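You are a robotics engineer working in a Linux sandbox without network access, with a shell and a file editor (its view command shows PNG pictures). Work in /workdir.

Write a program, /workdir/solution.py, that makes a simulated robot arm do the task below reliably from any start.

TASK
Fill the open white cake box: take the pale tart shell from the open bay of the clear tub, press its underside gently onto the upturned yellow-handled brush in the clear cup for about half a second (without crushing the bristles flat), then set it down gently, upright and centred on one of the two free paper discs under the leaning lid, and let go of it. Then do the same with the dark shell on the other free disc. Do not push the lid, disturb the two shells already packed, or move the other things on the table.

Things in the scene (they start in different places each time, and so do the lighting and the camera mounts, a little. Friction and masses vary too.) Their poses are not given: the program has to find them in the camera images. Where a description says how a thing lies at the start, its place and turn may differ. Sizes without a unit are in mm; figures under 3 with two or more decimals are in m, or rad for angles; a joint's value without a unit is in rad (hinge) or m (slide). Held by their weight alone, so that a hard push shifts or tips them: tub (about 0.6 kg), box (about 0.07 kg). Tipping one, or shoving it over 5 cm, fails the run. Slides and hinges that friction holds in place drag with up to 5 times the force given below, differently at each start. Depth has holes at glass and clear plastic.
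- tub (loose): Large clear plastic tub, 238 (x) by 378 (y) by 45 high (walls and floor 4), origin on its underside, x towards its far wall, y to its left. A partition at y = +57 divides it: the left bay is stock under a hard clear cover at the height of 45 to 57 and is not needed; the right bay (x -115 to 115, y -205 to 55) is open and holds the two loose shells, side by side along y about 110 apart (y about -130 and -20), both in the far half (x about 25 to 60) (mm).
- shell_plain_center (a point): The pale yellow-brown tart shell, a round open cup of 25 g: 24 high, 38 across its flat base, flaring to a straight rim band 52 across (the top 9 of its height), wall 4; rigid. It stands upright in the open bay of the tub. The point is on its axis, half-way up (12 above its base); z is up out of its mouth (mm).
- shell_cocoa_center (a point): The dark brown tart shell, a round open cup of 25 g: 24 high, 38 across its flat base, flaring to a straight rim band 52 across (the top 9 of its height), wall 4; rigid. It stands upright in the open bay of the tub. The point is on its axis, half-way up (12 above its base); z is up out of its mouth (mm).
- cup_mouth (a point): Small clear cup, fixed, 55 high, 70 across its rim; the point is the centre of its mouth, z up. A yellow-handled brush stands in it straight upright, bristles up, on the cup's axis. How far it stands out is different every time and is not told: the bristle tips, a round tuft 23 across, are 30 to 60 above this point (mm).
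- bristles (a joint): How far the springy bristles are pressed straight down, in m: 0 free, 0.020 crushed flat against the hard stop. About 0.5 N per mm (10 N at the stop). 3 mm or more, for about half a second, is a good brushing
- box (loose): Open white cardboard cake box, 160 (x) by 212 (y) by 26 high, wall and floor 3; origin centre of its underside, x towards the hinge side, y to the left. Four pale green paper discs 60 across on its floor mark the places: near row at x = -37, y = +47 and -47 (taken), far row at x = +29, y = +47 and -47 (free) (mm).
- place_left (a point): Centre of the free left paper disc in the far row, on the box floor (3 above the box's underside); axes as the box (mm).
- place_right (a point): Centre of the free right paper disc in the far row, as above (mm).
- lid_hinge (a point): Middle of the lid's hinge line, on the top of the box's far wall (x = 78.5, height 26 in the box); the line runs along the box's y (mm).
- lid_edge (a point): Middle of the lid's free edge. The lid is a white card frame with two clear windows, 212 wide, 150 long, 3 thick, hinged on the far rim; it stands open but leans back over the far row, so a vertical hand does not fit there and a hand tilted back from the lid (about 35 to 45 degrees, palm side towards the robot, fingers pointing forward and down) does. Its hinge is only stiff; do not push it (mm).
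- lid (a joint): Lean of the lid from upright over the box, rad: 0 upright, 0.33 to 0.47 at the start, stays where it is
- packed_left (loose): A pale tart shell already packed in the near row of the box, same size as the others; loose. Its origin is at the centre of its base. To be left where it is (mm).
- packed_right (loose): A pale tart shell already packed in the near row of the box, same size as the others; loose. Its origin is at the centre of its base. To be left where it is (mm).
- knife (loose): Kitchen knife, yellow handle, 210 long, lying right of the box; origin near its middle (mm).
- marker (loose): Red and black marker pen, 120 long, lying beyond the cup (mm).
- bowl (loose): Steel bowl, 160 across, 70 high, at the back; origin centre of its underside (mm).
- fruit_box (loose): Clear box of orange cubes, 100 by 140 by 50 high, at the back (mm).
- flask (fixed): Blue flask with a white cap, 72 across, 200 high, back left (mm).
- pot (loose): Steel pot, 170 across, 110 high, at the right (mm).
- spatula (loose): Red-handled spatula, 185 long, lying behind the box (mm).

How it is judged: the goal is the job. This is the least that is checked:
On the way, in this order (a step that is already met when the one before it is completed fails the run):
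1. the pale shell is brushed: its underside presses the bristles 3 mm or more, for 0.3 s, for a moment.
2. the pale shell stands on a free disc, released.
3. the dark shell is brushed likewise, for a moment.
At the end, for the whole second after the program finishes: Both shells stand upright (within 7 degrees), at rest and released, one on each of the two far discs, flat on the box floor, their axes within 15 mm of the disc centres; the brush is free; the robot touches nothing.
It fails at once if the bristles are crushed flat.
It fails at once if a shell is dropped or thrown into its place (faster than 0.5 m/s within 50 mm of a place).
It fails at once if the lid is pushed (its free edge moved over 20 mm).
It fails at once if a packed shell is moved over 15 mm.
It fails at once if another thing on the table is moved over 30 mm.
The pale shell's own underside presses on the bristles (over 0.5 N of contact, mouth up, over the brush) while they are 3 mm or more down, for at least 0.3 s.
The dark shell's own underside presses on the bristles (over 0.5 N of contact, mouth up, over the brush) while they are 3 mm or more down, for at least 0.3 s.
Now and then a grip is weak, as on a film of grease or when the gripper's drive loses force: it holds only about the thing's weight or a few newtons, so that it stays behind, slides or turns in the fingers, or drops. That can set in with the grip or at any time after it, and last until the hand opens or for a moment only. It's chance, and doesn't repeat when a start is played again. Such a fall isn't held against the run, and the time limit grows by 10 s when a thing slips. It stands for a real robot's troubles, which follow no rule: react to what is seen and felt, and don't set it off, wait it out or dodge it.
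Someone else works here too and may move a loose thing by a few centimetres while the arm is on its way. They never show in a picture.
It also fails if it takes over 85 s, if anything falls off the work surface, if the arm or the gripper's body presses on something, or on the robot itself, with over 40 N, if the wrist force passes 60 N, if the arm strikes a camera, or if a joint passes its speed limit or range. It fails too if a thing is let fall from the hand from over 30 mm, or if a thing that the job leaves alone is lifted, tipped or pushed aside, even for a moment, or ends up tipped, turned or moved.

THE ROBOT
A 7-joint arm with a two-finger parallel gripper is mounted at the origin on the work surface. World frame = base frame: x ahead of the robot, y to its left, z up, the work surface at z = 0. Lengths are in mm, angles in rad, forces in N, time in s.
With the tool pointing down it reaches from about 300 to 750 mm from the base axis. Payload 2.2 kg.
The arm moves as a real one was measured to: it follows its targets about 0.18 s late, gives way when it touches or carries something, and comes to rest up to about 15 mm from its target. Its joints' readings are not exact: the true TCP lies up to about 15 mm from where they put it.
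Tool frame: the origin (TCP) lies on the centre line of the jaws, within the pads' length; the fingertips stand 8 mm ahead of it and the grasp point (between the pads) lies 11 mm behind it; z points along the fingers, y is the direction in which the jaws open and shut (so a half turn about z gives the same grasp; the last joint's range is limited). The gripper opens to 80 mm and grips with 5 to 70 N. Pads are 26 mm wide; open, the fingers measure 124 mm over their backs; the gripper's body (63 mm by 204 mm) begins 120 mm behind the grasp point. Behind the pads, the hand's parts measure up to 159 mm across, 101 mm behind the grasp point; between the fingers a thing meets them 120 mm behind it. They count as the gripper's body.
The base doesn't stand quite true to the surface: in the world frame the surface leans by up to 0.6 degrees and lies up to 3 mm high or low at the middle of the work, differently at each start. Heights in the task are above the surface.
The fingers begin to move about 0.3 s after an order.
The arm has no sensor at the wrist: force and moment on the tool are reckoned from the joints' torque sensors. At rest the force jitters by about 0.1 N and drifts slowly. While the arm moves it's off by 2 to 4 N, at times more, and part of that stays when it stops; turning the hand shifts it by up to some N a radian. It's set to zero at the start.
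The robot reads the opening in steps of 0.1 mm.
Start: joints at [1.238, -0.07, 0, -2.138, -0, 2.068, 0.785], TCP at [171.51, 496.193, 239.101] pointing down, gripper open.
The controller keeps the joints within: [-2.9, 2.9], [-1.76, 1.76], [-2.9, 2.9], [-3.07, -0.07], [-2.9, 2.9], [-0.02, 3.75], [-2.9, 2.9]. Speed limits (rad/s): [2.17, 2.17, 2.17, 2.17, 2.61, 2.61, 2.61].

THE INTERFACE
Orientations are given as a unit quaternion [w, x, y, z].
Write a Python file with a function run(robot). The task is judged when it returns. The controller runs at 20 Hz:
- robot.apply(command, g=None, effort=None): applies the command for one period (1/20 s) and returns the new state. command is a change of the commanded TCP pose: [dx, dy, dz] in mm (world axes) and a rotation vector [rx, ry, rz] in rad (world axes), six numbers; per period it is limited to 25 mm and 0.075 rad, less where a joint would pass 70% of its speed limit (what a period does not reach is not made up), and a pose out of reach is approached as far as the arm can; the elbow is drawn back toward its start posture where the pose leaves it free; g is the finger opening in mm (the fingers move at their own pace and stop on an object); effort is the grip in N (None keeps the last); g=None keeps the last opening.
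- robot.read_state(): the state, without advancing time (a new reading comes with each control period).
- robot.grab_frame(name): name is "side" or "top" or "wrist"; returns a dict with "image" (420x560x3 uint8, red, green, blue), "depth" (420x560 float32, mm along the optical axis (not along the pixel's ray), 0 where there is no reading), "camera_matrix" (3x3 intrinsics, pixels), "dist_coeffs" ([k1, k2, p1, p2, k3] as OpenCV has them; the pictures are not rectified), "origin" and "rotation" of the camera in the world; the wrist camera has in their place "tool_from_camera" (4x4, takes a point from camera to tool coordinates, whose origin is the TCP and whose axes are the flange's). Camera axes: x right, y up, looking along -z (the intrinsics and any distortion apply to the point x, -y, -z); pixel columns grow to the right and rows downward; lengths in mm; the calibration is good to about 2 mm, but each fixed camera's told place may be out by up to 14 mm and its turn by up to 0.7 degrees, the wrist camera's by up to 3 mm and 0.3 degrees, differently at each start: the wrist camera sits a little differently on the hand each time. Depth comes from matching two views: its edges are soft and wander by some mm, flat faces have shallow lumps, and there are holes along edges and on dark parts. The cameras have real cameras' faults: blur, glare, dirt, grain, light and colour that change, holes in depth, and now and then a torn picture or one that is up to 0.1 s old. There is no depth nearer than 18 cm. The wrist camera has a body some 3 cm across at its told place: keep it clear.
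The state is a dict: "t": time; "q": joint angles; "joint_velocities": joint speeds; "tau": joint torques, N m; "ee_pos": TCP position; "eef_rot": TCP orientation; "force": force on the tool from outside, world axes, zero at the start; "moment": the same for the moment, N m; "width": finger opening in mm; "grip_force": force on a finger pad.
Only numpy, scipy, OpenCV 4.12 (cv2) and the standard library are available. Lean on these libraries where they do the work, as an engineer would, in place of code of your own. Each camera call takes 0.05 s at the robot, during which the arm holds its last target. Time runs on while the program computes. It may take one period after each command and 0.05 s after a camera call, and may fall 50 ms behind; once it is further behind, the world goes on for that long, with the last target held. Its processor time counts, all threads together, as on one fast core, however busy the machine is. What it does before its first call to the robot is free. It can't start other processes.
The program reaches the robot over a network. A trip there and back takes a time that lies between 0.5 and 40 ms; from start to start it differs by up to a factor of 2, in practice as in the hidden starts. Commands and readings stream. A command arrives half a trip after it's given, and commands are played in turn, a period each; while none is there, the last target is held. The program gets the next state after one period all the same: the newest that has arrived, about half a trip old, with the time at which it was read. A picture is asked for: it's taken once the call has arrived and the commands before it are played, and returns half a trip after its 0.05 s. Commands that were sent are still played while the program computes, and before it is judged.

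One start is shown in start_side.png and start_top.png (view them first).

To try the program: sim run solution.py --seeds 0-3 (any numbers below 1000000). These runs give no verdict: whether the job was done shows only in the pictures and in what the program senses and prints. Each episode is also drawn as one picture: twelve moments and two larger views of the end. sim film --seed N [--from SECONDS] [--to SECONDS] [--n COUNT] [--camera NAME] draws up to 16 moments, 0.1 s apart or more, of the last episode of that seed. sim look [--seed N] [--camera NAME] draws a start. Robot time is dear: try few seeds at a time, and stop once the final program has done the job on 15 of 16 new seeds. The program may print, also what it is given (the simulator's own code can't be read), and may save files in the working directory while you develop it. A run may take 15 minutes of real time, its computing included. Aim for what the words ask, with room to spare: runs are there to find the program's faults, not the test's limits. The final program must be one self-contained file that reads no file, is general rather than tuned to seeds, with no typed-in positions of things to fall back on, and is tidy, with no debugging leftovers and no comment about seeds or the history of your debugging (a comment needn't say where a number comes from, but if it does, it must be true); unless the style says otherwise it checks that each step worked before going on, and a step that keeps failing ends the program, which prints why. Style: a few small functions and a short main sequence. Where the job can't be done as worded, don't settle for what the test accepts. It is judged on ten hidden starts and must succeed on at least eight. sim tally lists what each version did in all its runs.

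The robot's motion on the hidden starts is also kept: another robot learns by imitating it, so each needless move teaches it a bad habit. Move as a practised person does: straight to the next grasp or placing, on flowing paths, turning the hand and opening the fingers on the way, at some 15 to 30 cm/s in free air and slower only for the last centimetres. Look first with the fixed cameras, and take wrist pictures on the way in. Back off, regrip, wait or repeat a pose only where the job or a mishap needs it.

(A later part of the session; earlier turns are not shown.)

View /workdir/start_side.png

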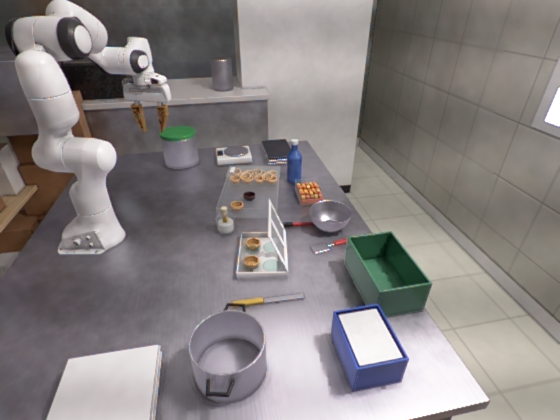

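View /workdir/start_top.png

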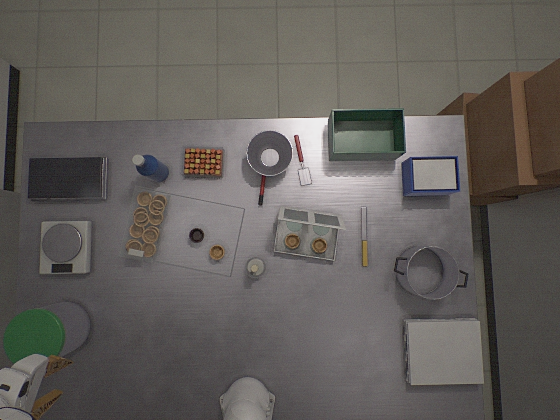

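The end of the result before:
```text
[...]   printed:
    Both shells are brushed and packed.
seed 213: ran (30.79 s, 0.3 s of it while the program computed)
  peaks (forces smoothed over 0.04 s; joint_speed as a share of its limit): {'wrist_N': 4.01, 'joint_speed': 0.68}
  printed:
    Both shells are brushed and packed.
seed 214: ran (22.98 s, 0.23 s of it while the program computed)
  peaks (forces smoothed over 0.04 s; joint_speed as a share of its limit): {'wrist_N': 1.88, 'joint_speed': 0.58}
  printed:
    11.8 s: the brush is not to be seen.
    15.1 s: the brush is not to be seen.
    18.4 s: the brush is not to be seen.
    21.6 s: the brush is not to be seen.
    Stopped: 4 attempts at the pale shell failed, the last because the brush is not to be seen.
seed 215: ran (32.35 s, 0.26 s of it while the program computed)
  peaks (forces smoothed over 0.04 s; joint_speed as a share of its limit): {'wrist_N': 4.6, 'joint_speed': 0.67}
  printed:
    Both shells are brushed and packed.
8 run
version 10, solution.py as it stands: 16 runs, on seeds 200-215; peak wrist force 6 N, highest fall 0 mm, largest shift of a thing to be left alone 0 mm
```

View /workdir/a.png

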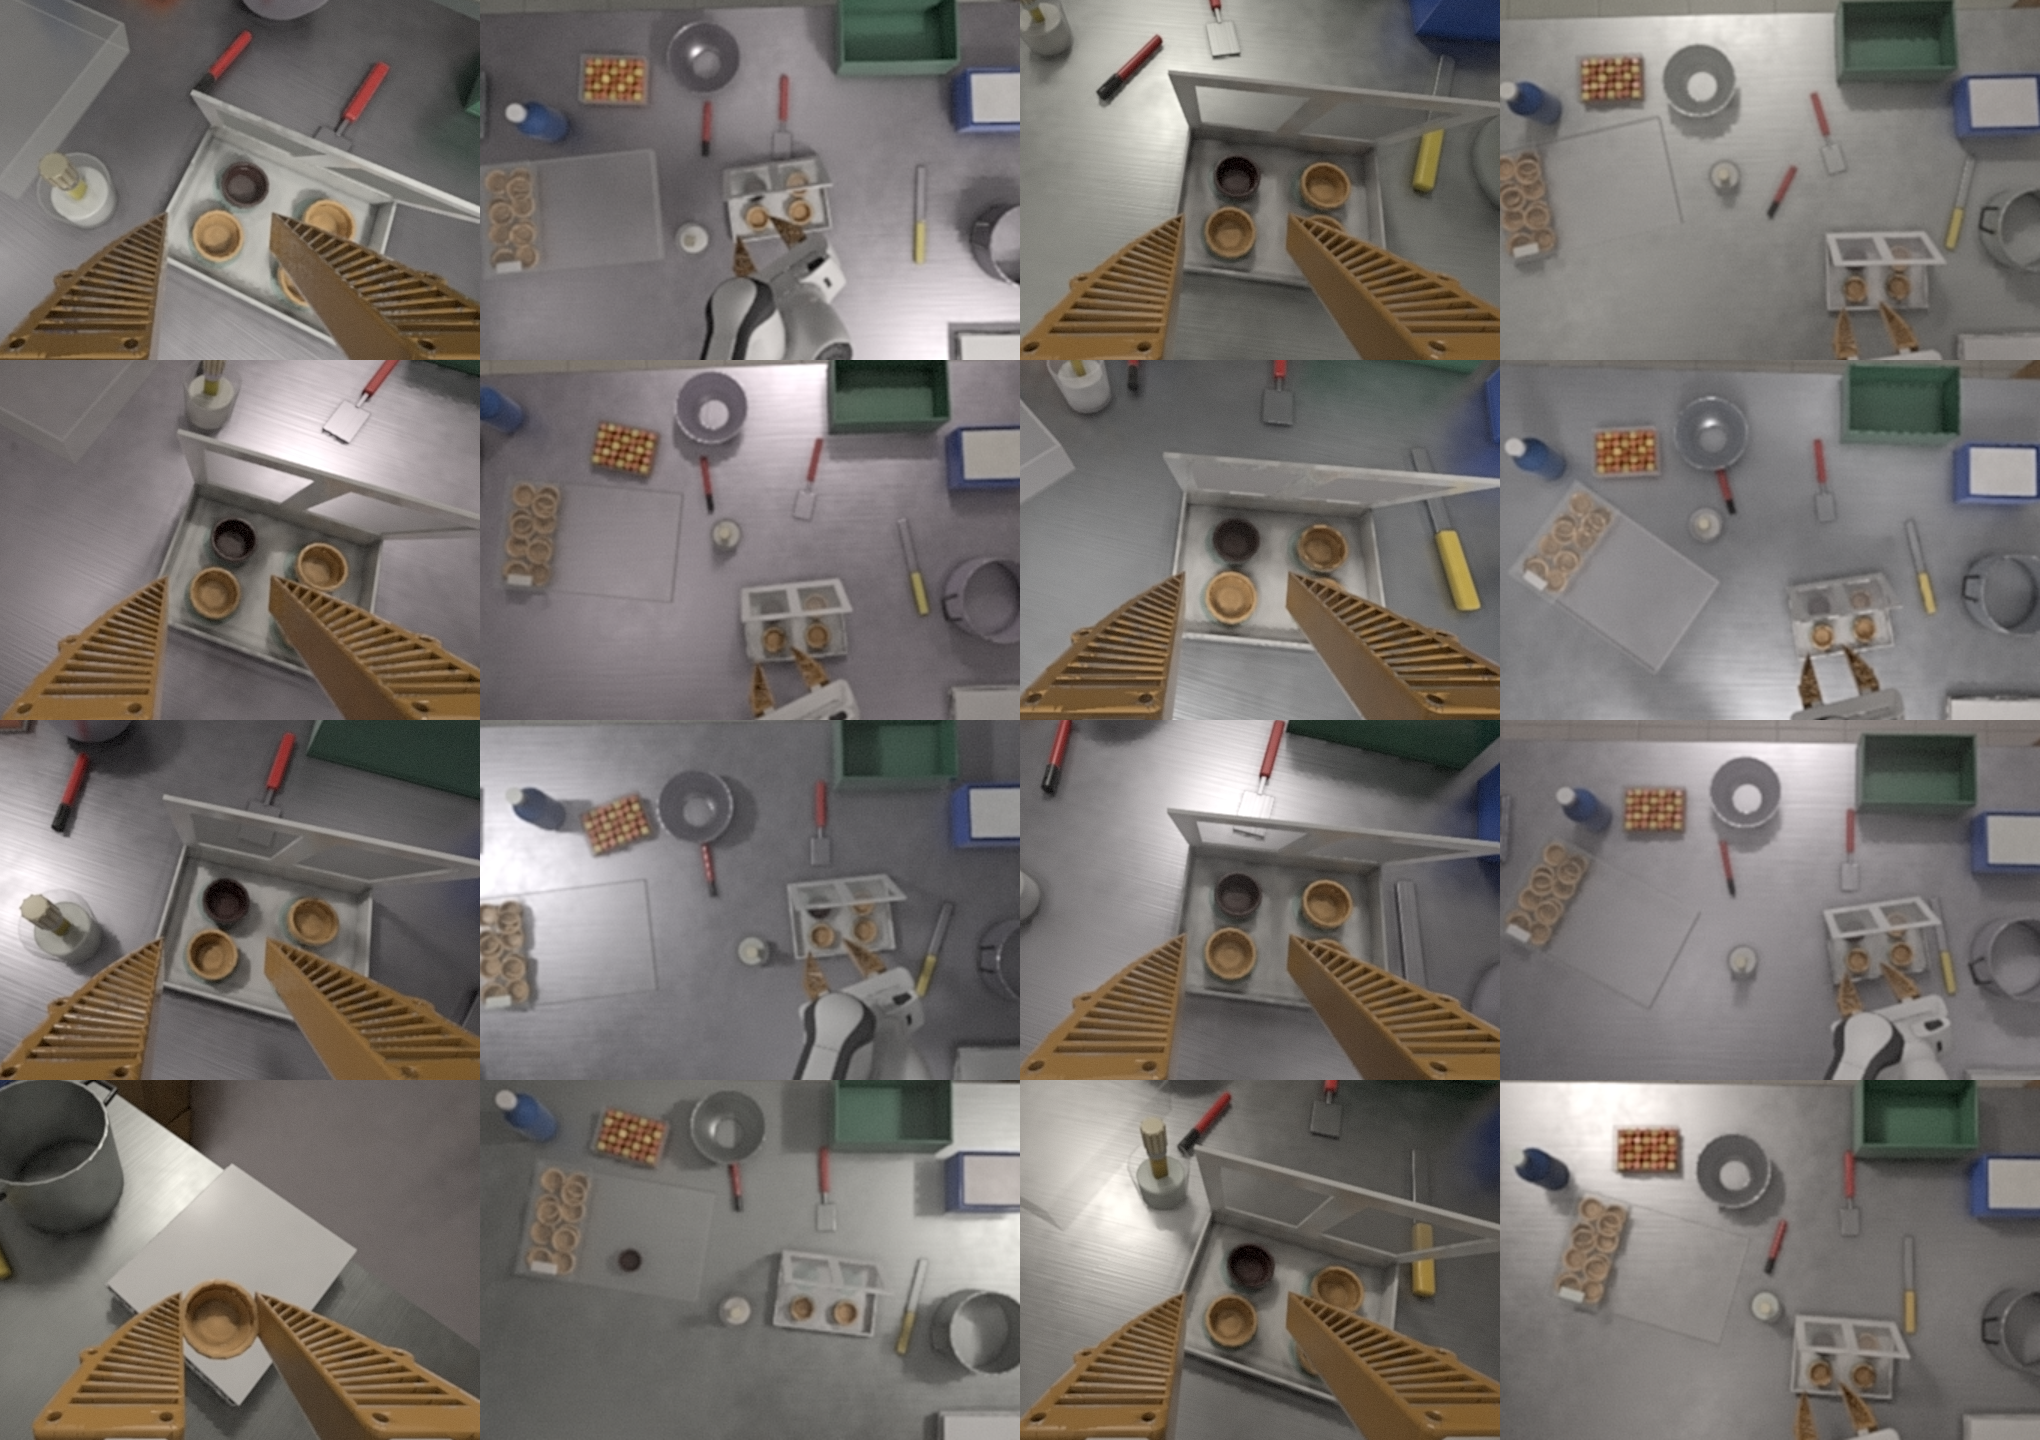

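```bash
cd /workdir; cp solution.py dev/v10.py; cat > dev/t17.py <<'E'
import sys,glob,pickle;sys.path[:0]=['.','dev']
from solution import *
np.set_printoptions(suppress=True,linewidth=200,precision=2)
F={}
for fn in glob.glob('data/p*.pkl'): f=pickle.load(open(fn,'rb'))['top'][0];F[(int(f['origin'][0]*100),'p')]=f
for fn in glob.glob('data/r*/log.pkl'): f=pickle.load(open(fn,'rb'))[0][-1];F[(int(f['origin'][0]*100),'r')]=f
xy=grid((500,0),500,700,4.)
def two(s):
    a,x=peak(xy,s);b,y=peak(xy,np.where(distance_to(xy,[a])>70,s,-9));return '%s %.2f next %s %.2f'%(a,x,b,y)
if __name__=='__main__':
 for k,f in sorted(F.items()):
    v=View(f);seen=v.level(xy,60)[1]
    old=ring_mean(xy,(seen>30)&(seen<135),0,24)+.5*ring_mean(xy,np.isnan(seen),29,38)-ring_mean(xy,seen>22,46,62)
    new=ring_mean(xy,(seen>30)&(seen<135),0,24)+.5*ring_mean(xy,np.isnan(seen),29,38)-ring_mean(xy,np.abs(seen)>22,46,62)+.5*ring_mean(xy,(seen>60)&(seen<135),0,12)
    print(k,two(old),'|',two(new))
E
python3 dev/t17.py
```

```text
(51092, 'p') [568. -48.] 1.31 next [ 956. -336.] 0.91 | [568. -48.] 1.62 next [44. -4.] 1.26
(51411, 'p') [424.  -8.] 1.19 next [ 456. -572.] 0.91 | [424.  -4.] 1.56 next [ 456. -576.] 1.29
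(51610, 'p') [496.   4.] 1.32 next [256. 444.] 0.93 | [496.   4.] 1.77 next [708. 320.] 1.28
(51610, 'r') [496.   4.] 1.32 next [256. 444.] 0.93 | [496.   4.] 1.77 next [708. 320.] 1.28
(51774, 'p') [ 476. -112.] 1.25 next [508. 320.] 0.88 | [ 476. -108.] 1.63 next [ 524. -700.] 1.31
(51774, 'r') [ 476. -112.] 1.25 next [596. 548.] 1.03 | [ 476. -112.] 1.61 next [ 516. -700.] 1.31
(51905, 'r') [444.  -4.] 1.28 next [440. 396.] 0.89 | [444.  -4.] 1.68 next [780. 304.] 1.29
(52032, 'p') [464. -72.] 1.25 next [516. 332.] 0.87 | [464. -72.] 1.64 next [816. 244.] 1.21
(52128, 'p') [492. -84.] 1.31 next [412. 388.] 0.88 | [492. -84.] 1.78 next [ 688. -568.] 1.29
(52128, 'r') [492. -84.] 1.31 next [412. 388.] 0.88 | [492. -84.] 1.78 next [ 688. -568.] 1.29
(52270, 'r') [656. -36.] 1.23 next [ 508. -568.] 0.92 | [660. -36.] 1.65 next [ 496. -572.] 1.33
(52336, 'p') [648.  88.] 0.94 next [860. 184.] 0.87 | [728. 276.] 1.29 next [ 504. -700.] 1.27
(52336, 'r') [648.  88.] 0.94 next [860. 184.] 0.87 | [728. 276.] 1.29 next [ 504. -700.] 1.27
(52546, 'p') [576.   0.] 1.17 next [320. 408.] 0.85 | [576.   0.] 1.48 next [720. 296.] 1.25
(52546, 'r') [576.   0.] 1.26 next [320. 412.] 0.84 | [576.   0.] 1.62 next [716. 292.] 1.24
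(52588, 'p') [480.  12.] 1.28 next [ 952. -540.] 0.92 | [484.  12.] 1.72 next [ 420. -700.] 1.20
(52588, 'r') [484.  12.] 1.27 next [292. 380.] 0.94 | [484.  12.] 1.63 next [788. 336.] 1.34
(53514, 'p') [ 564. -144.] 1.18 next [ 948. -544.] 0.82 | [ 560. -144.] 1.60 next [708. 292.] 1.30
(53514, 'r') [ 560. -144.] 1.22 next [292. 384.] 0.82 | [ 560. -144.] 1.66 next [700. 288.] 1.27
(54184, 'p') [484. -84.] 1.18 next [ 144. -568.] 0.96 | [484. -84.] 1.61 next [856. 416.] 1.23
(54184, 'r') [484. -84.] 1.18 next [ 144. -568.] 0.96 | [484. -84.] 1.61 next [856. 416.] 1.23
(54237, 'r') [596. -84.] 1.27 next [408. 428.] 0.85 | [596. -80.] 1.68 next [756. 308.] 1.29
(54761, 'p') [ 592. -124.] 1.15 next [ 788. -616.] 1.00 | [ 788. -616.] 1.49 next [ 592. -124.] 1.48
(55194, 'r') [504. -80.] 1.31 next [432. 376.] 0.88 | [504. -80.] 1.73 next [744. 272.] 1.26
```

```bash
cd /workdir; cat > dev/t18.py <<'E'
from t17 import *
for k,f in sorted(F.items()):
    v=View(f);seen=v.level(xy,50)[1];hole=np.isnan(seen)
    tall=(seen>25)&(seen<135)
    inner=ring_mean(xy,tall,0,22)/np.maximum(ring_mean(xy,~hole,0,22),.5)
    wall=ring_mean(xy,hole,29,37)
    clear=1-ring_mean(xy,np.abs(seen)>20,42,62)
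    flat=ring_mean(xy,np.abs(seen)<20,44,62)
    s=inner*wall*clear**2*np.minimum(flat/.3,1);at=np.unravel_index(s.argmax(),s.shape)
    print(k,two(s),'|',two(s*(abs(np.linalg.norm(xy,axis=2)-550)<250)),np.array([inner[at],wall[at],clear[at],flat[at]]))
E
python3 dev/t18.py
```

```text
(51092, 'p') [304. 284.] 0.84 next [568. -48.] 0.83 | [304. 284.] 0.84 next [568. -48.] 0.83 [0.99 0.85 1.   0.31]
(51411, 'p') [424.  -4.] 0.81 next [356. 428.] 0.79 | [424.  -4.] 0.81 next [356. 428.] 0.79 [1.   0.81 1.   0.98]
(51610, 'p') [496.   4.] 0.72 next [252. 460.] 0.62 | [496.   4.] 0.72 next [252. 460.] 0.62 [1.   0.72 1.   0.98]
(51610, 'r') [496.   4.] 0.72 next [252. 460.] 0.62 | [496.   4.] 0.72 next [252. 460.] 0.62 [1.   0.72 1.   0.98]
(51774, 'p') [ 476. -108.] 0.81 next [504. 324.] 0.71 | [ 476. -108.] 0.81 next [504. 324.] 0.71 [1.   0.81 1.   0.98]
(51774, 'r') [ 476. -108.] 0.81 next [512. 324.] 0.69 | [ 476. -108.] 0.81 next [512. 324.] 0.69 [1.   0.81 1.   0.97]
(51905, 'r') [436. 400.] 0.82 next [444.   0.] 0.78 | [436. 400.] 0.82 next [444.   0.] 0.78 [0.93 0.88 1.   0.32]
(52032, 'p') [460. -72.] 0.83 next [516. 340.] 0.81 | [460. -72.] 0.83 next [516. 340.] 0.81 [1.   0.83 1.   0.88]
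(52128, 'p') [492. -84.] 0.85 next [412. 392.] 0.84 | [492. -84.] 0.85 next [412. 392.] 0.84 [1.   0.85 1.   0.89]
(52128, 'r') [492. -84.] 0.85 next [412. 392.] 0.84 | [492. -84.] 0.85 next [412. 392.] 0.84 [1.   0.85 1.   0.89]
(52270, 'r') [368. 336.] 0.73 next [660. -36.] 0.69 | [368. 336.] 0.73 next [660. -36.] 0.69 [0.82 0.89 1.   0.3 ]
(52336, 'p') [648.  88.] 0.75 next [400. 308.] 0.49 | [648.  88.] 0.75 next [400. 308.] 0.49 [0.95 0.79 1.   0.97]
(52336, 'r') [648.  88.] 0.75 next [400. 308.] 0.49 | [648.  88.] 0.75 next [400. 308.] 0.49 [0.95 0.79 1.   0.97]
(52546, 'p') [316. 412.] 0.82 next [576.   0.] 0.80 | [316. 412.] 0.82 next [576.   0.] 0.80 [0.91 0.91 1.   0.3 ]
(52546, 'r') [576.   0.] 0.87 next [316. 416.] 0.83 | [576.   0.] 0.87 next [316. 416.] 0.83 [1.   0.87 1.   0.98]
(52588, 'p') [480.  12.] 0.79 next [ 516. -260.] 0.51 | [480.  12.] 0.79 next [ 516. -260.] 0.51 [1.   0.79 1.   0.98]
(52588, 'r') [480.  12.] 0.81 next [284. 376.] 0.58 | [480.  12.] 0.81 next [284. 376.] 0.58 [1.   0.81 1.   0.99]
(53514, 'p') [288. 388.] 0.80 next [ 564. -144.] 0.77 | [288. 388.] 0.80 next [ 564. -144.] 0.77 [0.91 0.89 1.   0.3 ]
(53514, 'r') [288. 388.] 0.81 next [ 560. -144.] 0.72 | [288. 388.] 0.81 next [ 560. -144.] 0.72 [0.91 0.9  1.   0.3 ]
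(54184, 'p') [604. 356.] 0.78 next [484. -84.] 0.69 | [604. 356.] 0.78 next [484. -84.] 0.69 [0.91 0.87 1.   0.3 ]
(54184, 'r') [604. 356.] 0.78 next [484. -84.] 0.69 | [604. 356.] 0.78 next [484. -84.] 0.69 [0.91 0.87 1.   0.3 ]
(54237, 'r') [596. -80.] 0.84 next [404. 432.] 0.76 | [596. -80.] 0.84 next [404. 432.] 0.76 [1.   0.84 1.   0.98]
(54761, 'p') [ 592. -124.] 0.83 next [ 704. -632.] 0.44 | [ 592. -124.] 0.83 next [476. 348.] 0.43 [1.   0.83 1.   0.99]
(55194, 'r') [432. 384.] 0.89 next [504. -80.] 0.76 | [432. 384.] 0.89 next [504. -80.] 0.76 [0.97 0.92 1.   0.32]
```

```bash
cd /workdir; python3 - <<'E'
import sys;sys.path[:0]=['.','dev']
from ed import edit
s=open('solution.py').read()
a=s.index("def find_cup(");b=s.index("def find_box_from_above(")
s=s[:a]+'''def find_cup(view, xy, allowed):
    """The cup is a small tall spot inside a ring without depth, with bare table all round."""
    seen = view.level(xy, 50)[1]
    hole = np.isnan(seen)
    tall = ring_mean(xy, (seen > 25) & (seen < 135), 0, 22) / np.maximum(ring_mean(xy, ~hole, 0, 22), 0.5)
    alone = (1 - ring_mean(xy, np.abs(seen) > 20, 42, 62)) ** 2
    on_table = np.minimum(2 * ring_mean(xy, np.abs(seen) < 20, 44, 62), 1)
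    centre, score = peak(xy, tall * ring_mean(xy, hole, 29, 37) * alone * on_table * allowed)
    return np.r_[centre, view.table(centre)], score


'''+s[b:]
open('solution.py','w').write(s)
edit(('''    cup, cup_score = find_cup(view, xy)
    elsewhere = (outside_of(in_tub, (0, -20), (130, 200)) > 0) & (distance_to(xy, [tcp]) > 280)
''','''    elsewhere = (outside_of(in_tub, (0, -20), (130, 200)) > 0) & (distance_to(xy, [tcp]) > 280)
    cup, cup_score = find_cup(view, xy, elsewhere)
'''),("cup_score / 0.6","cup_score / 0.3"))
E
cat > dev/t19.py <<'E'
from t17 import *
import v10,solution
pk=solution.peak
for k,f in sorted(F.items()):
    got=[];fc=solution.find_cup
    def spy(*a):
        solution.peak=lambda xy,s:(got.append(two(s)),pk(xy,s))[1]
        r=fc(*a);solution.peak=pk;return r
    solution.find_cup=spy;n=solution.survey(View(f),np.r_[171,496,240]);solution.find_cup=fc;o=v10.survey(v10.View(f),np.r_[171,496,240])
    print(k,got[0],(n.brush.value-o.brush.value)[:2],(n.box.value==o.box.value).all() and (n.tub==o.tub).all())
E
python3 dev/t19.py; diff dev/v10.py solution.py | grep -c '^[<>]'; sim run solution.py --seeds 214; python3 dev/ends.py 214 214;  sim tally | tail -2
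```

View /workdir/a.png

```text
(51092, 'p') [568. -48.] 0.83 next [ 580. -344.] 0.49 [0. 0.] True
(51411, 'p') [424.  -4.] 0.81 next [ 488. -264.] 0.43 [0. 4.] True
(51610, 'p') [496.   4.] 0.72 next [ 572. -312.] 0.38 [0. 0.] True
(51610, 'r') [496.   4.] 0.72 next [ 572. -312.] 0.38 [0. 0.] True
(51774, 'p') [ 476. -108.] 0.81 next [ 488. -316.] 0.36 [0. 4.] True
(51774, 'r') [ 476. -108.] 0.81 next [ 492. -304.] 0.40 [0. 4.] True
(51905, 'r') [444.   0.] 0.78 next [ 656. -208.] 0.44 [0. 4.] True
(52032, 'p') [460. -72.] 0.83 next [ 608. -300.] 0.45 [-4.  0.] True
(52128, 'p') [492. -84.] 0.85 next [ 432. -328.] 0.33 [0. 0.] True
(52128, 'r') [492. -84.] 0.85 next [ 432. -328.] 0.33 [0. 0.] True
(52270, 'r') [660. -36.] 0.69 next [ 512. -328.] 0.42 [4. 0.] True
(52336, 'p') [648.  88.] 0.75 next [ 524. -208.] 0.41 [0. 0.] True
(52336, 'r') [648.  88.] 0.75 next [ 524. -208.] 0.41 [0. 0.] True
(52546, 'p') [576.   0.] 0.80 next [ 640. -228.] 0.44 [0. 0.] True
(52546, 'r') [576.   0.] 0.87 next [ 640. -224.] 0.44 [0. 0.] True
(52588, 'p') [480.  12.] 0.79 next [ 516. -260.] 0.51 [0. 0.] True
(52588, 'r') [480.  12.] 0.81 next [ 520. -256.] 0.51 [-4.  0.] True
(53514, 'p') [ 564. -144.] 0.77 next [ 528. -360.] 0.53 [0. 0.] True
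(53514, 'r') [ 560. -144.] 0.72 next [ 532. -364.] 0.41 [0. 0.] True
(54184, 'p') [484. -84.] 0.69 next [ 524. -280.] 0.40 [0. 0.] True
(54184, 'r') [484. -84.] 0.69 next [ 524. -280.] 0.40 [0. 0.] True
(54237, 'r') [596. -80.] 0.84 next [ 580. -292.] 0.48 [0. 4.] True
(54761, 'p') [ 592. -124.] 0.83 next [ 548. -360.] 0.34 [0. 0.] True
(55194, 'r') [504. -80.] 0.76 next [ 584. -304.] 0.56 [0. 0.] True
17
seed 214: ran (28.88 s, 0.24 s of it while the program computed)
  peaks (forces smoothed over 0.04 s; joint_speed as a share of its limit): {'wrist_N': 5.12, 'joint_speed': 0.58}
  printed:
    Both shells are brushed and packed.
seed 214 drawn, picture: /workdir/pics/film_48_214.png
1 run
version 10, solution.py: 16 runs, on seeds 200-215; peak wrist force 6 N, highest fall 0 mm, largest shift of a thing to be left alone 0 mm
version 11, solution.py as it stands: 1 runs, on seeds 214; peak wrist force 5 N, highest fall 0 mm, largest shift of a thing to be left alone 0 mm
```

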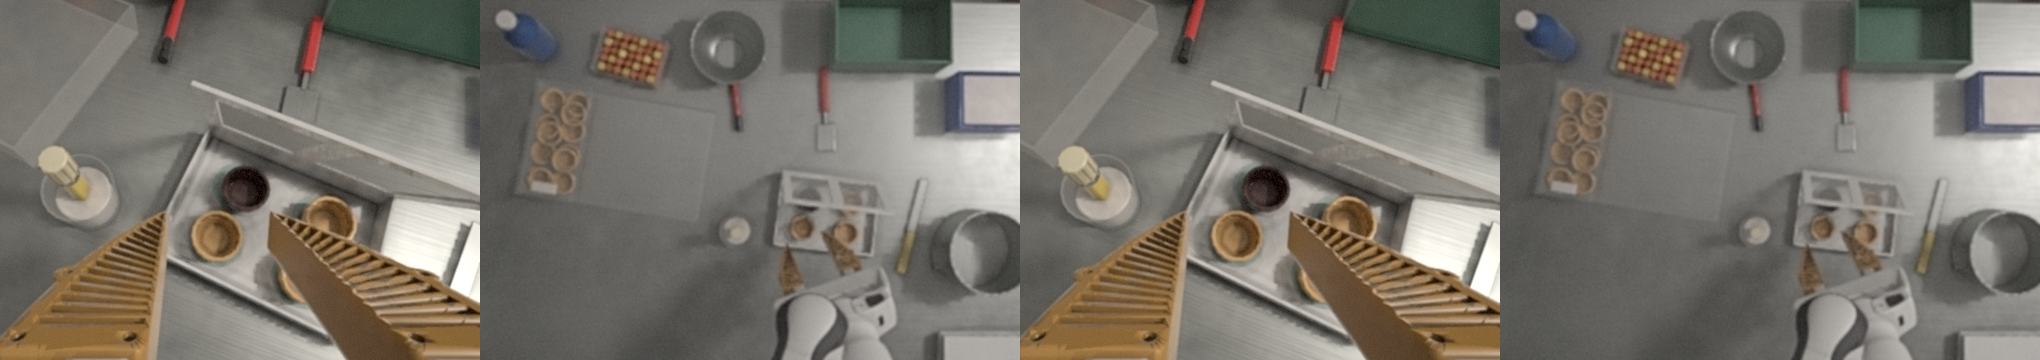

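```bash
cd /workdir; python3 - <<'E'
import sys;sys.path[:0]=['.','dev']
from ed import edit
edit(('''    cup, cup_score = find_cup(view, xy, elsewhere)
''',''),('''np.where(elsewhere, pale, -1))
''','''np.where(elsewhere, pale, -1))
    off_box = outside_of((xy - box[:2]) @ turn(box[3])[:2, :2], (0, 0), (95, 130)) > 0
    cup, cup_score = find_cup(view, xy, elsewhere & off_box)
'''))
E
python3 dev/t19.py | awk '{print $1,$(NF-3),$0}' | cut -c1-100 | uniq -w7; sim run solution.py --seeds 300-307 | grep -v -e drawn -e printed; python3 dev/ends.py $(seq 300 307)
```

View /workdir/a.png

```text
(51092, 0.25 (51092, 'p') [568. -48.] 0.83 next [ 892. -100.] 0.25 [0. 0.] True
(51411, 0.26 (51411, 'p') [424.  -4.] 0.81 next [ 456. -572.] 0.26 [0. 4.] True
(51610, 0.20 (51610, 'p') [496.   4.] 0.72 next [748. 116.] 0.20 [0. 0.] True
(51774, 0.21 (51774, 'p') [ 476. -108.] 0.81 next [792.  88.] 0.21 [0. 4.] True
(51905, 0.20 (51905, 'r') [444.   0.] 0.78 next [736. 204.] 0.20 [0. 4.] True
(52032, 0.21 (52032, 'p') [460. -72.] 0.83 next [888.  48.] 0.21 [-4.  0.] True
(52128, 0.25 (52128, 'p') [492. -84.] 0.85 next [728. 204.] 0.25 [0. 0.] True
(52270, 0.27 (52270, 'r') [660. -36.] 0.69 next [ 500. -576.] 0.27 [4. 0.] True
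(52336, 0.22 (52336, 'p') [648.  88.] 0.75 next [856. 188.] 0.22 [0. 0.] True
(52546, 0.22 (52546, 'p') [576.   0.] 0.80 next [768. 208.] 0.22 [0. 0.] True
(52588, 0.20 (52588, 'p') [480.  12.] 0.79 next [788.  92.] 0.20 [0. 0.] True
(53514, 0.20 (53514, 'p') [ 564. -144.] 0.77 next [760. 196.] 0.20 [0. 0.] True
(54184, 0.22 (54184, 'p') [484. -84.] 0.69 next [ 228. -540.] 0.22 [0. 0.] True
(54237, 0.21 (54237, 'r') [596. -80.] 0.84 next [ 816. -452.] 0.21 [0. 4.] True
(54761, 0.30 (54761, 'p') [ 592. -124.] 0.83 next [ 704. -632.] 0.30 [0. 0.] True
(55194, 0.25 (55194, 'r') [504. -80.] 0.76 next [ 888. -548.] 0.25 [0. 0.] True
seed 300: ran (30.96 s, 0.29 s of it while the program computed)
  peaks (forces smoothed over 0.04 s; joint_speed as a share of its limit): {'wrist_N': 4.24, 'joint_speed': 0.68}
    Both shells are brushed and packed.
seed 301: ran (30.58 s, 0.3 s of it while the program computed)
  peaks (forces smoothed over 0.04 s; joint_speed as a share of its limit): {'wrist_N': 5.19, 'joint_speed': 0.67}
    Both shells are brushed and packed.
seed 302: ran (29.71 s, 0.31 s of it while the program computed)
  peaks (forces smoothed over 0.04 s; joint_speed as a share of its limit): {'wrist_N': 4.93, 'joint_speed': 0.62}
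    Both shells are brushed and packed.
seed 303: ran (29.46 s, 0.31 s of it while the program computed)
  peaks (forces smoothed over 0.04 s; joint_speed as a share of its limit): {'wrist_N': 4.31, 'joint_speed': 0.66}
    Both shells are brushed and packed.
seed 304: ran (30.95 s, 0.37 s of it while the program computed)
  peaks (forces smoothed over 0.04 s; joint_speed as a share of its limit): {'wrist_N': 4.34, 'joint_speed': 0.68}
    Both shells are brushed and packed.
seed 305: ran (29.42 s, 0.33 s of it while the program computed)
  peaks (forces smoothed over 0.04 s; joint_speed as a share of its limit): {'wrist_N': 4.78, 'joint_speed': 0.68}
    Both shells are brushed and packed.
seed 306: ran (28.89 s, 0.25 s of it while the program computed)
  peaks (forces smoothed over 0.04 s; joint_speed as a share of its limit): {'wrist_N': 4.1, 'joint_speed': 0.67}
    Both shells are brushed and packed.
seed 307: ran (30.07 s, 0.33 s of it while the program computed)
  peaks (forces smoothed over 0.04 s; joint_speed as a share of its limit): {'wrist_N': 3.79, 'joint_speed': 0.64}
    Both shells are brushed and packed.
8 run
```

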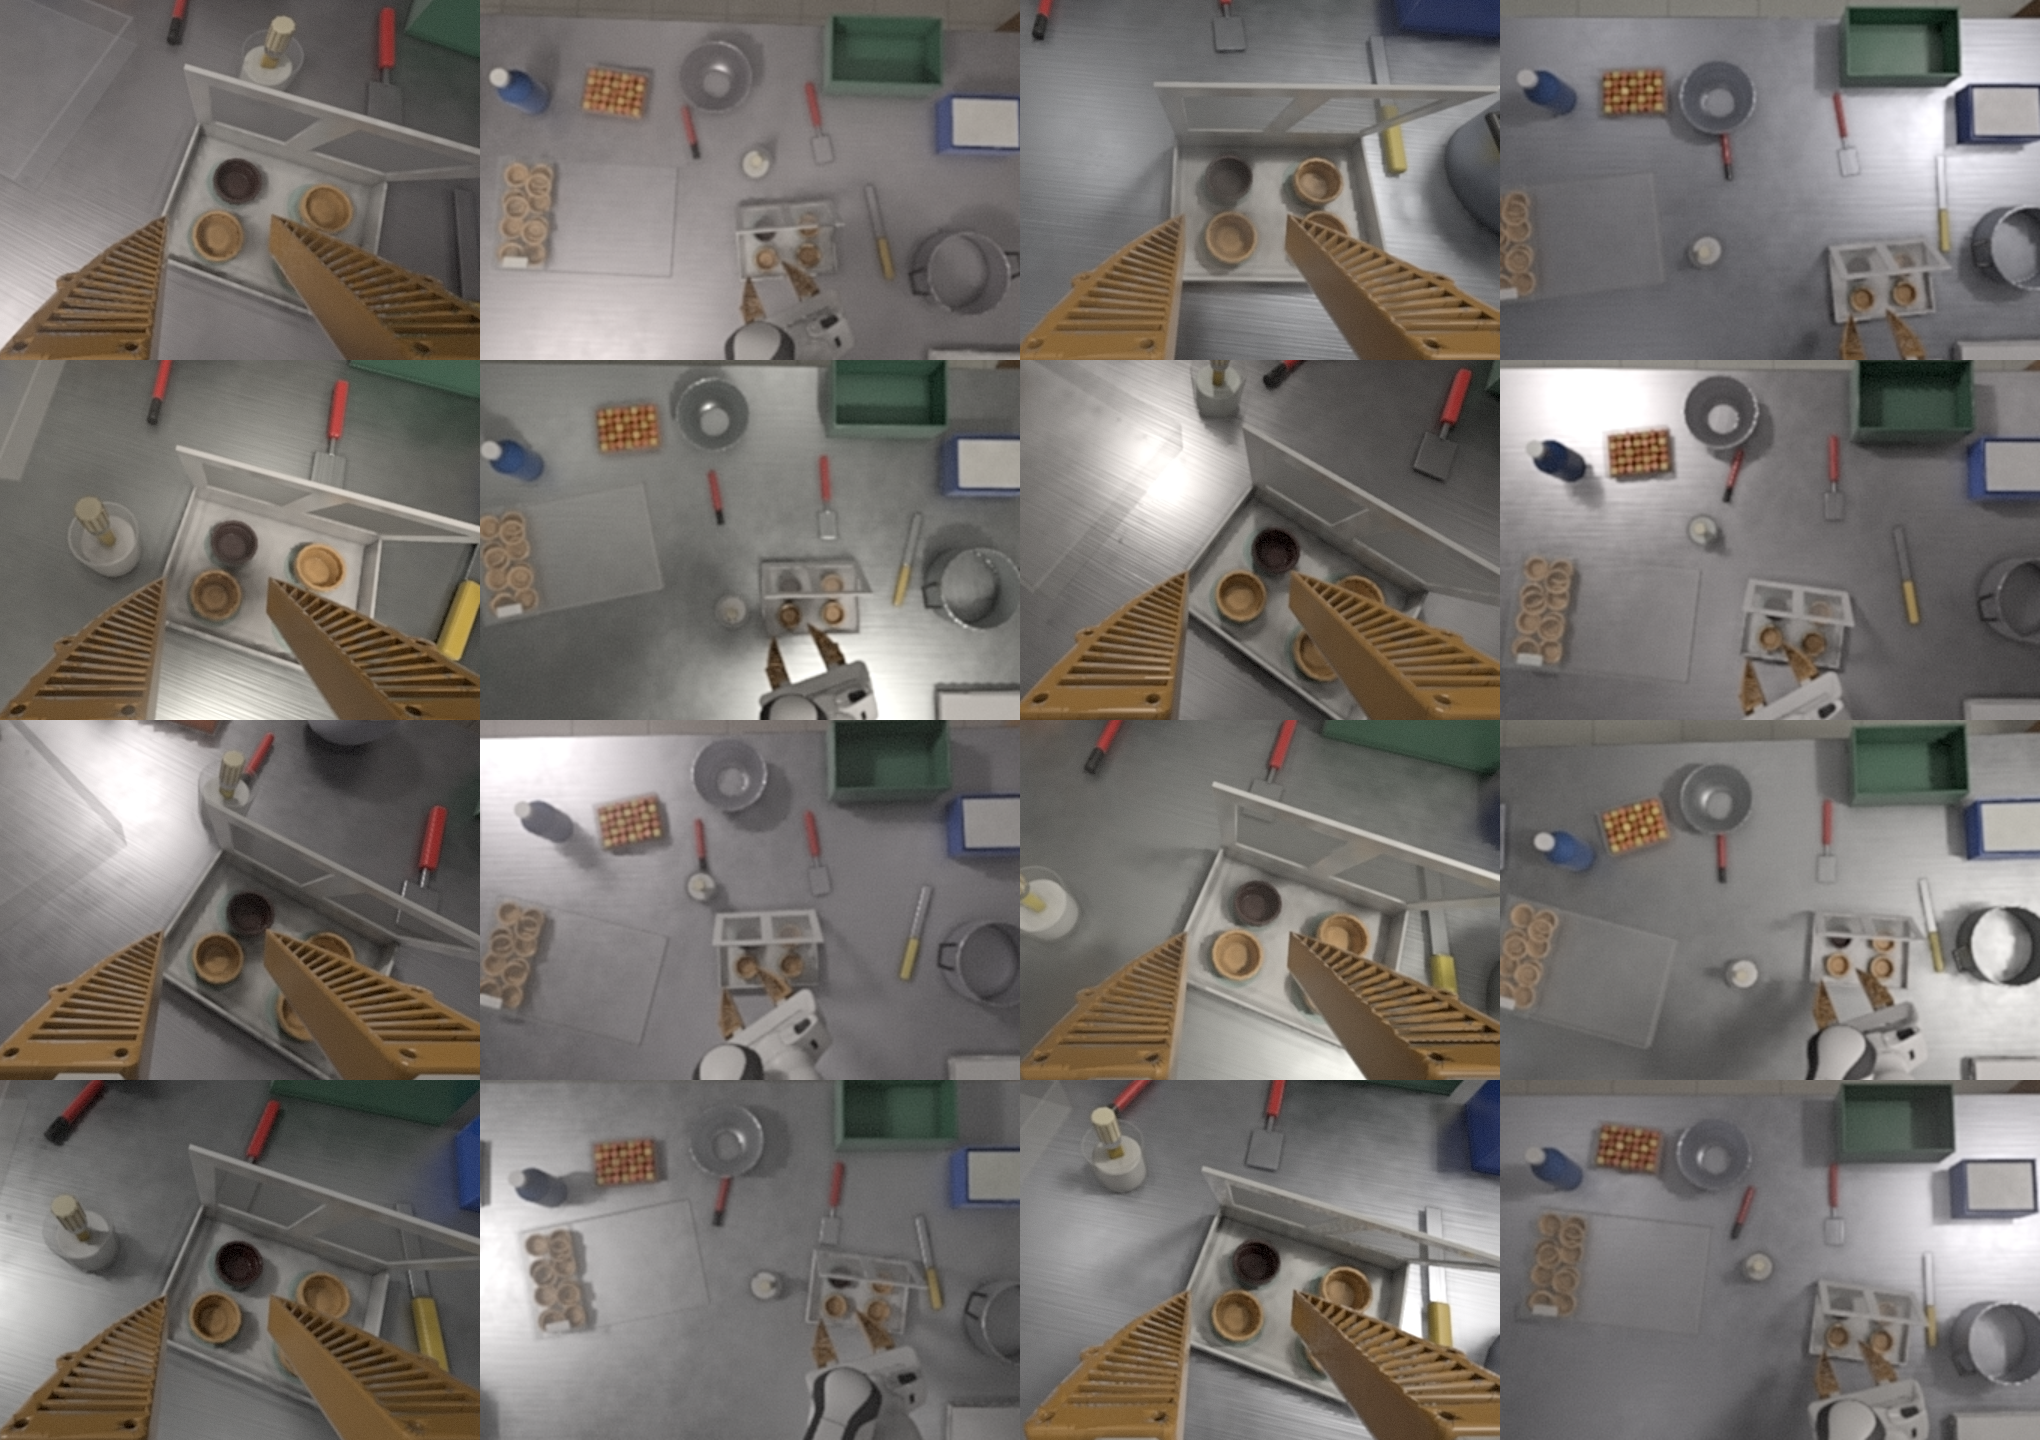

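```bash
cd /workdir; sim run solution.py --seeds 308-315 | grep -v -e drawn -e printed; python3 dev/ends.py $(seq 308 315); sim tally | tail -1; sed -n 1,60p solution.py; grep -n -i -e seed -e debug -e "open(" solution.py; wc -l solution.py
```

View /workdir/a.png

```text
seed 308: ran (28.72 s, 0.32 s of it while the program computed)
  peaks (forces smoothed over 0.04 s; joint_speed as a share of its limit): {'wrist_N': 4.09, 'joint_speed': 0.68}
    Both shells are brushed and packed.
seed 309: ran (29.98 s, 0.47 s of it while the program computed)
  peaks (forces smoothed over 0.04 s; joint_speed as a share of its limit): {'wrist_N': 3.9, 'joint_speed': 0.63}
    Both shells are brushed and packed.
seed 310: ran (29.95 s, 0.34 s of it while the program computed)
  peaks (forces smoothed over 0.04 s; joint_speed as a share of its limit): {'wrist_N': 4.08, 'joint_speed': 0.66}
    Both shells are brushed and packed.
seed 311: ran (31.34 s, 0.53 s of it while the program computed)
  peaks (forces smoothed over 0.04 s; joint_speed as a share of its limit): {'wrist_N': 5.15, 'joint_speed': 0.68}
    Both shells are brushed and packed.
seed 312: ran (29.65 s, 0.26 s of it while the program computed)
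  peaks (forces smoothed over 0.04 s; joint_speed as a share of its limit): {'wrist_N': 3.99, 'joint_speed': 0.68}
    Both shells are brushed and packed.
seed 313: ran (30.15 s, 0.29 s of it while the program computed)
  peaks (forces smoothed over 0.04 s; joint_speed as a share of its limit): {'wrist_N': 4.26, 'joint_speed': 0.68}
    Both shells are brushed and packed.
seed 314: ran (21.1 s, 0.28 s of it while the program computed)
  peaks (forces smoothed over 0.04 s; joint_speed as a share of its limit): {'wrist_N': 2.57, 'joint_speed': 0.68}
    5.5 s: could not line up with the pale shell.
    10.3 s: could not line up with the pale shell.
    15.0 s: could not line up with the pale shell.
    19.8 s: could not line up with the pale shell.
    Stopped: 4 attempts at the pale shell failed, the last because could not line up with the pale shell.
seed 315: ran (30.67 s, 0.3 s of it while the program computed)
  peaks (forces smoothed over 0.04 s; joint_speed as a share of its limit): {'wrist_N': 5.05, 'joint_speed': 0.65}
    Both shells are brushed and packed.
8 run
version 12, solution.py as it stands: 16 runs, on seeds 300-315; peak wrist force 5 N, highest fall 0 mm, largest shift of a thing to be left alone 0 mm
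"""Brush two tart shells and pack them into the cake box.

The top camera gives the layout; the wrist camera refines each target on the way in, so that
the arm's own position error cancels. The hand keeps one tilt from grasp to release: the shell
then stays upright and the hand fits under the lid. A pose is [x, y, z, yaw, tilt] (mm, rad).
"""
from collections import deque
from itertools import product

import cv2
import numpy as np
from scipy.optimize import least_squares
from scipy.spatial import cKDTree
from scipy.spatial.transform import Rotation

cv2.setNumThreads(1)

UP = np.array([0.0, 0.0, 1.0])
TILT = np.radians(32)           # clears the lid, yet keeps joints 4 and 6 off their limits
FAST, NEAR, SLOW, TOUCH = 260.0, 130.0, 60.0, 25.0      # mm/s
TURN_RATE = 1.1                 # rad/s
OPEN, GRIP_FORCE = 68.0, 20.0
SHELL_WIDTH = 52.0
GRASP_AHEAD, GRASP_HEIGHT = 3.0, 20.5       # TCP from the centre of the shell's base
PRESS_DEPTH, ARM_GIVE = 8.0, 5.0            # how far to press the bristles; how far the arm yields to that
PRESS_FORCE = 2.2, 6.5                      # least and greatest, N
LOOKOUT = 65.0                              # how far behind the brush the held shell no longer hides it
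BUMP_FORCE = 20.0
ATTEMPTS = 4

# The arm's links (a, d, alpha), its joints' speed limits, friction bands (rad) and extra lags (s).
LINKS = np.array([(0, 0, 0, 82.5, -82.5, 0, 88), (333, 0, 316, 0, 384, 0, 0),
                  np.radians((0, -90, 90, 90, -90, 90, 90))]).T
TOOL_LENGTH, LEAST_REACH = 304.0, 300.0     # wrist to TCP; shoulder to wrist with the elbow nearly folded
JOINT_SPEEDS = np.array([2.17, 2.17, 2.17, 2.17, 2.61, 2.61, 2.61])
JOINT_FRICTION = np.array([0.002, 0.005, 0.001, 0.007, 0.012, 0.005, 0.018])
JOINT_LAG = np.array([0.015, 0.075, 0.01, 0.075, 0.03, 0.03, 0.045])

TUB_FLOOR, BOX_FLOOR = 4.0, 3.0
PACKED = [(-37, 47), (-37, -47)]
PLACES = {"pale": (29, -47), "dark": (29, 47)}
ENTRY = [(105, 80), (70, 48), (34, 11)]     # the slope between lid and packed shells: above and before a place
EXIT = [(28, 24), (68, 58), (105, 88)]      # the empty hand can keep further from the lid
SHELL_PROFILE = np.array([(-1, 4), (16, 4), (21, 14.5), (23, 23.5), (28, 23)], float)     # radius, height


class Failure(Exception):
    """The job cannot be finished."""


class Mishap(Exception):
    """A step went wrong in a way that another attempt may mend."""


class Slip(Mishap):
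    """The shell has left the fingers."""


class PoorGrip(Mishap):
    """The shell is still in the fingers, but has to be gripped anew."""
978 solution.py
```

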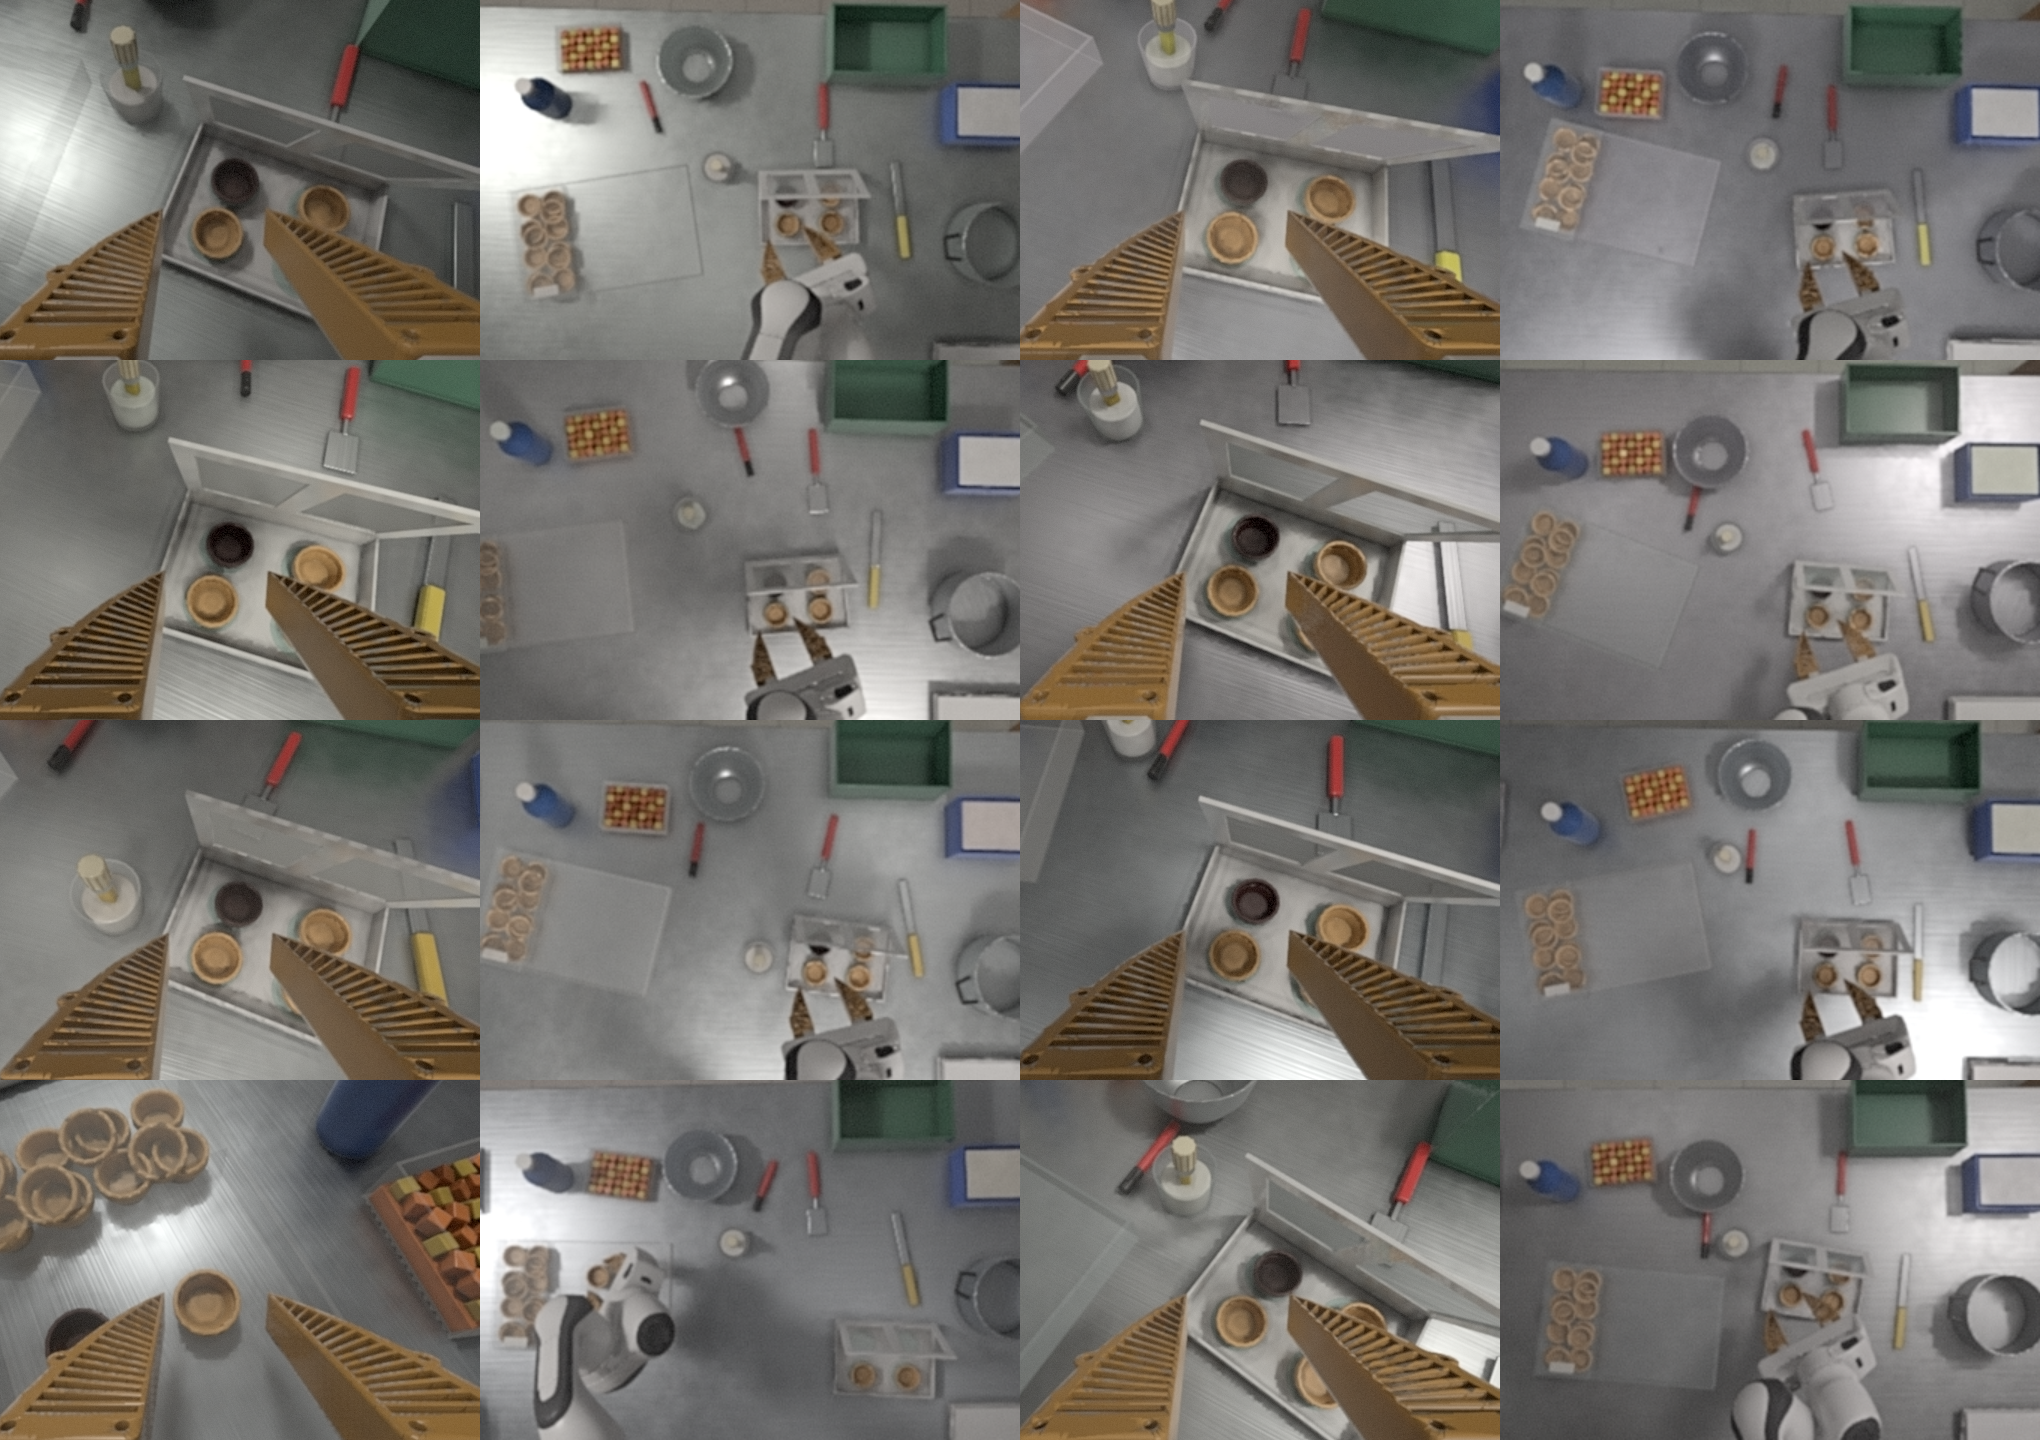

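```bash
cd /workdir && sim tally | tail -40; wc -l solution.py; python3 -m py_compile solution.py && echo compiles; grep -nE "^(import|from) " solution.py; grep -niE "seed|debug|open\(|imwrite|np\.(save|load)" solution.py
```

```text
version 1, dev/probe.py: 4 runs, on seeds 0-3; peak wrist force 0 N, highest fall 0 mm, largest shift of a thing to be left alone 0 mm
version 2, dev/probe2.py: 1 runs, on seeds 0; peak wrist force 2 N, highest fall 0 mm, largest shift of a thing to be left alone 0 mm
version 3, dev/probe.py: 8 runs, on seeds 5-6,9,11,17-18,20,22; peak wrist force 0 N, highest fall 0 mm, largest shift of a thing to be left alone 0 mm
version 4, dev/rec.py: 1 runs, on seeds 0; peak wrist force 5 N, highest fall 0 mm, largest shift of a thing to be left alone 0 mm
version 5, dev/rec.py: 1 runs, on seeds 5; peak wrist force 5 N, highest fall 0 mm, largest shift of a thing to be left alone 0 mm
version 6, dev/rec.py: 4 runs, on seeds 5,11,17-18; peak wrist force 15 N, highest fall 0 mm, largest shift of a thing to be left alone 12 mm
version 7, dev/rec.py: 4 runs, on seeds 1-3,17; peak wrist force 5 N, highest fall 0 mm, largest shift of a thing to be left alone 0 mm
version 8, dev/inject.py: 4 runs, on seeds 0-3; peak wrist force 5 N, highest fall 74 mm, largest shift of a thing to be left alone 18 mm
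version 9, dev/rec.py: 4 runs, on seeds 100-103; peak wrist force 6 N, highest fall 0 mm, largest shift of a thing to be left alone 0 mm
version 10, solution.py: 16 runs, on seeds 200-215; peak wrist force 6 N, highest fall 0 mm, largest shift of a thing to be left alone 0 mm
version 11, solution.py: 1 runs, on seeds 214; peak wrist force 5 N, highest fall 0 mm, largest shift of a thing to be left alone 0 mm
version 12, solution.py as it stands: 16 runs, on seeds 300-315; peak wrist force 5 N, highest fall 0 mm, largest shift of a thing to be left alone 0 mm
978 solution.py
compiles
7:from collections import deque
8:from itertools import product
10:import cv2
11:import numpy as np
12:from scipy.optimize import least_squares
13:from scipy.spatial import cKDTree
14:from scipy.spatial.transform import Rotation
```

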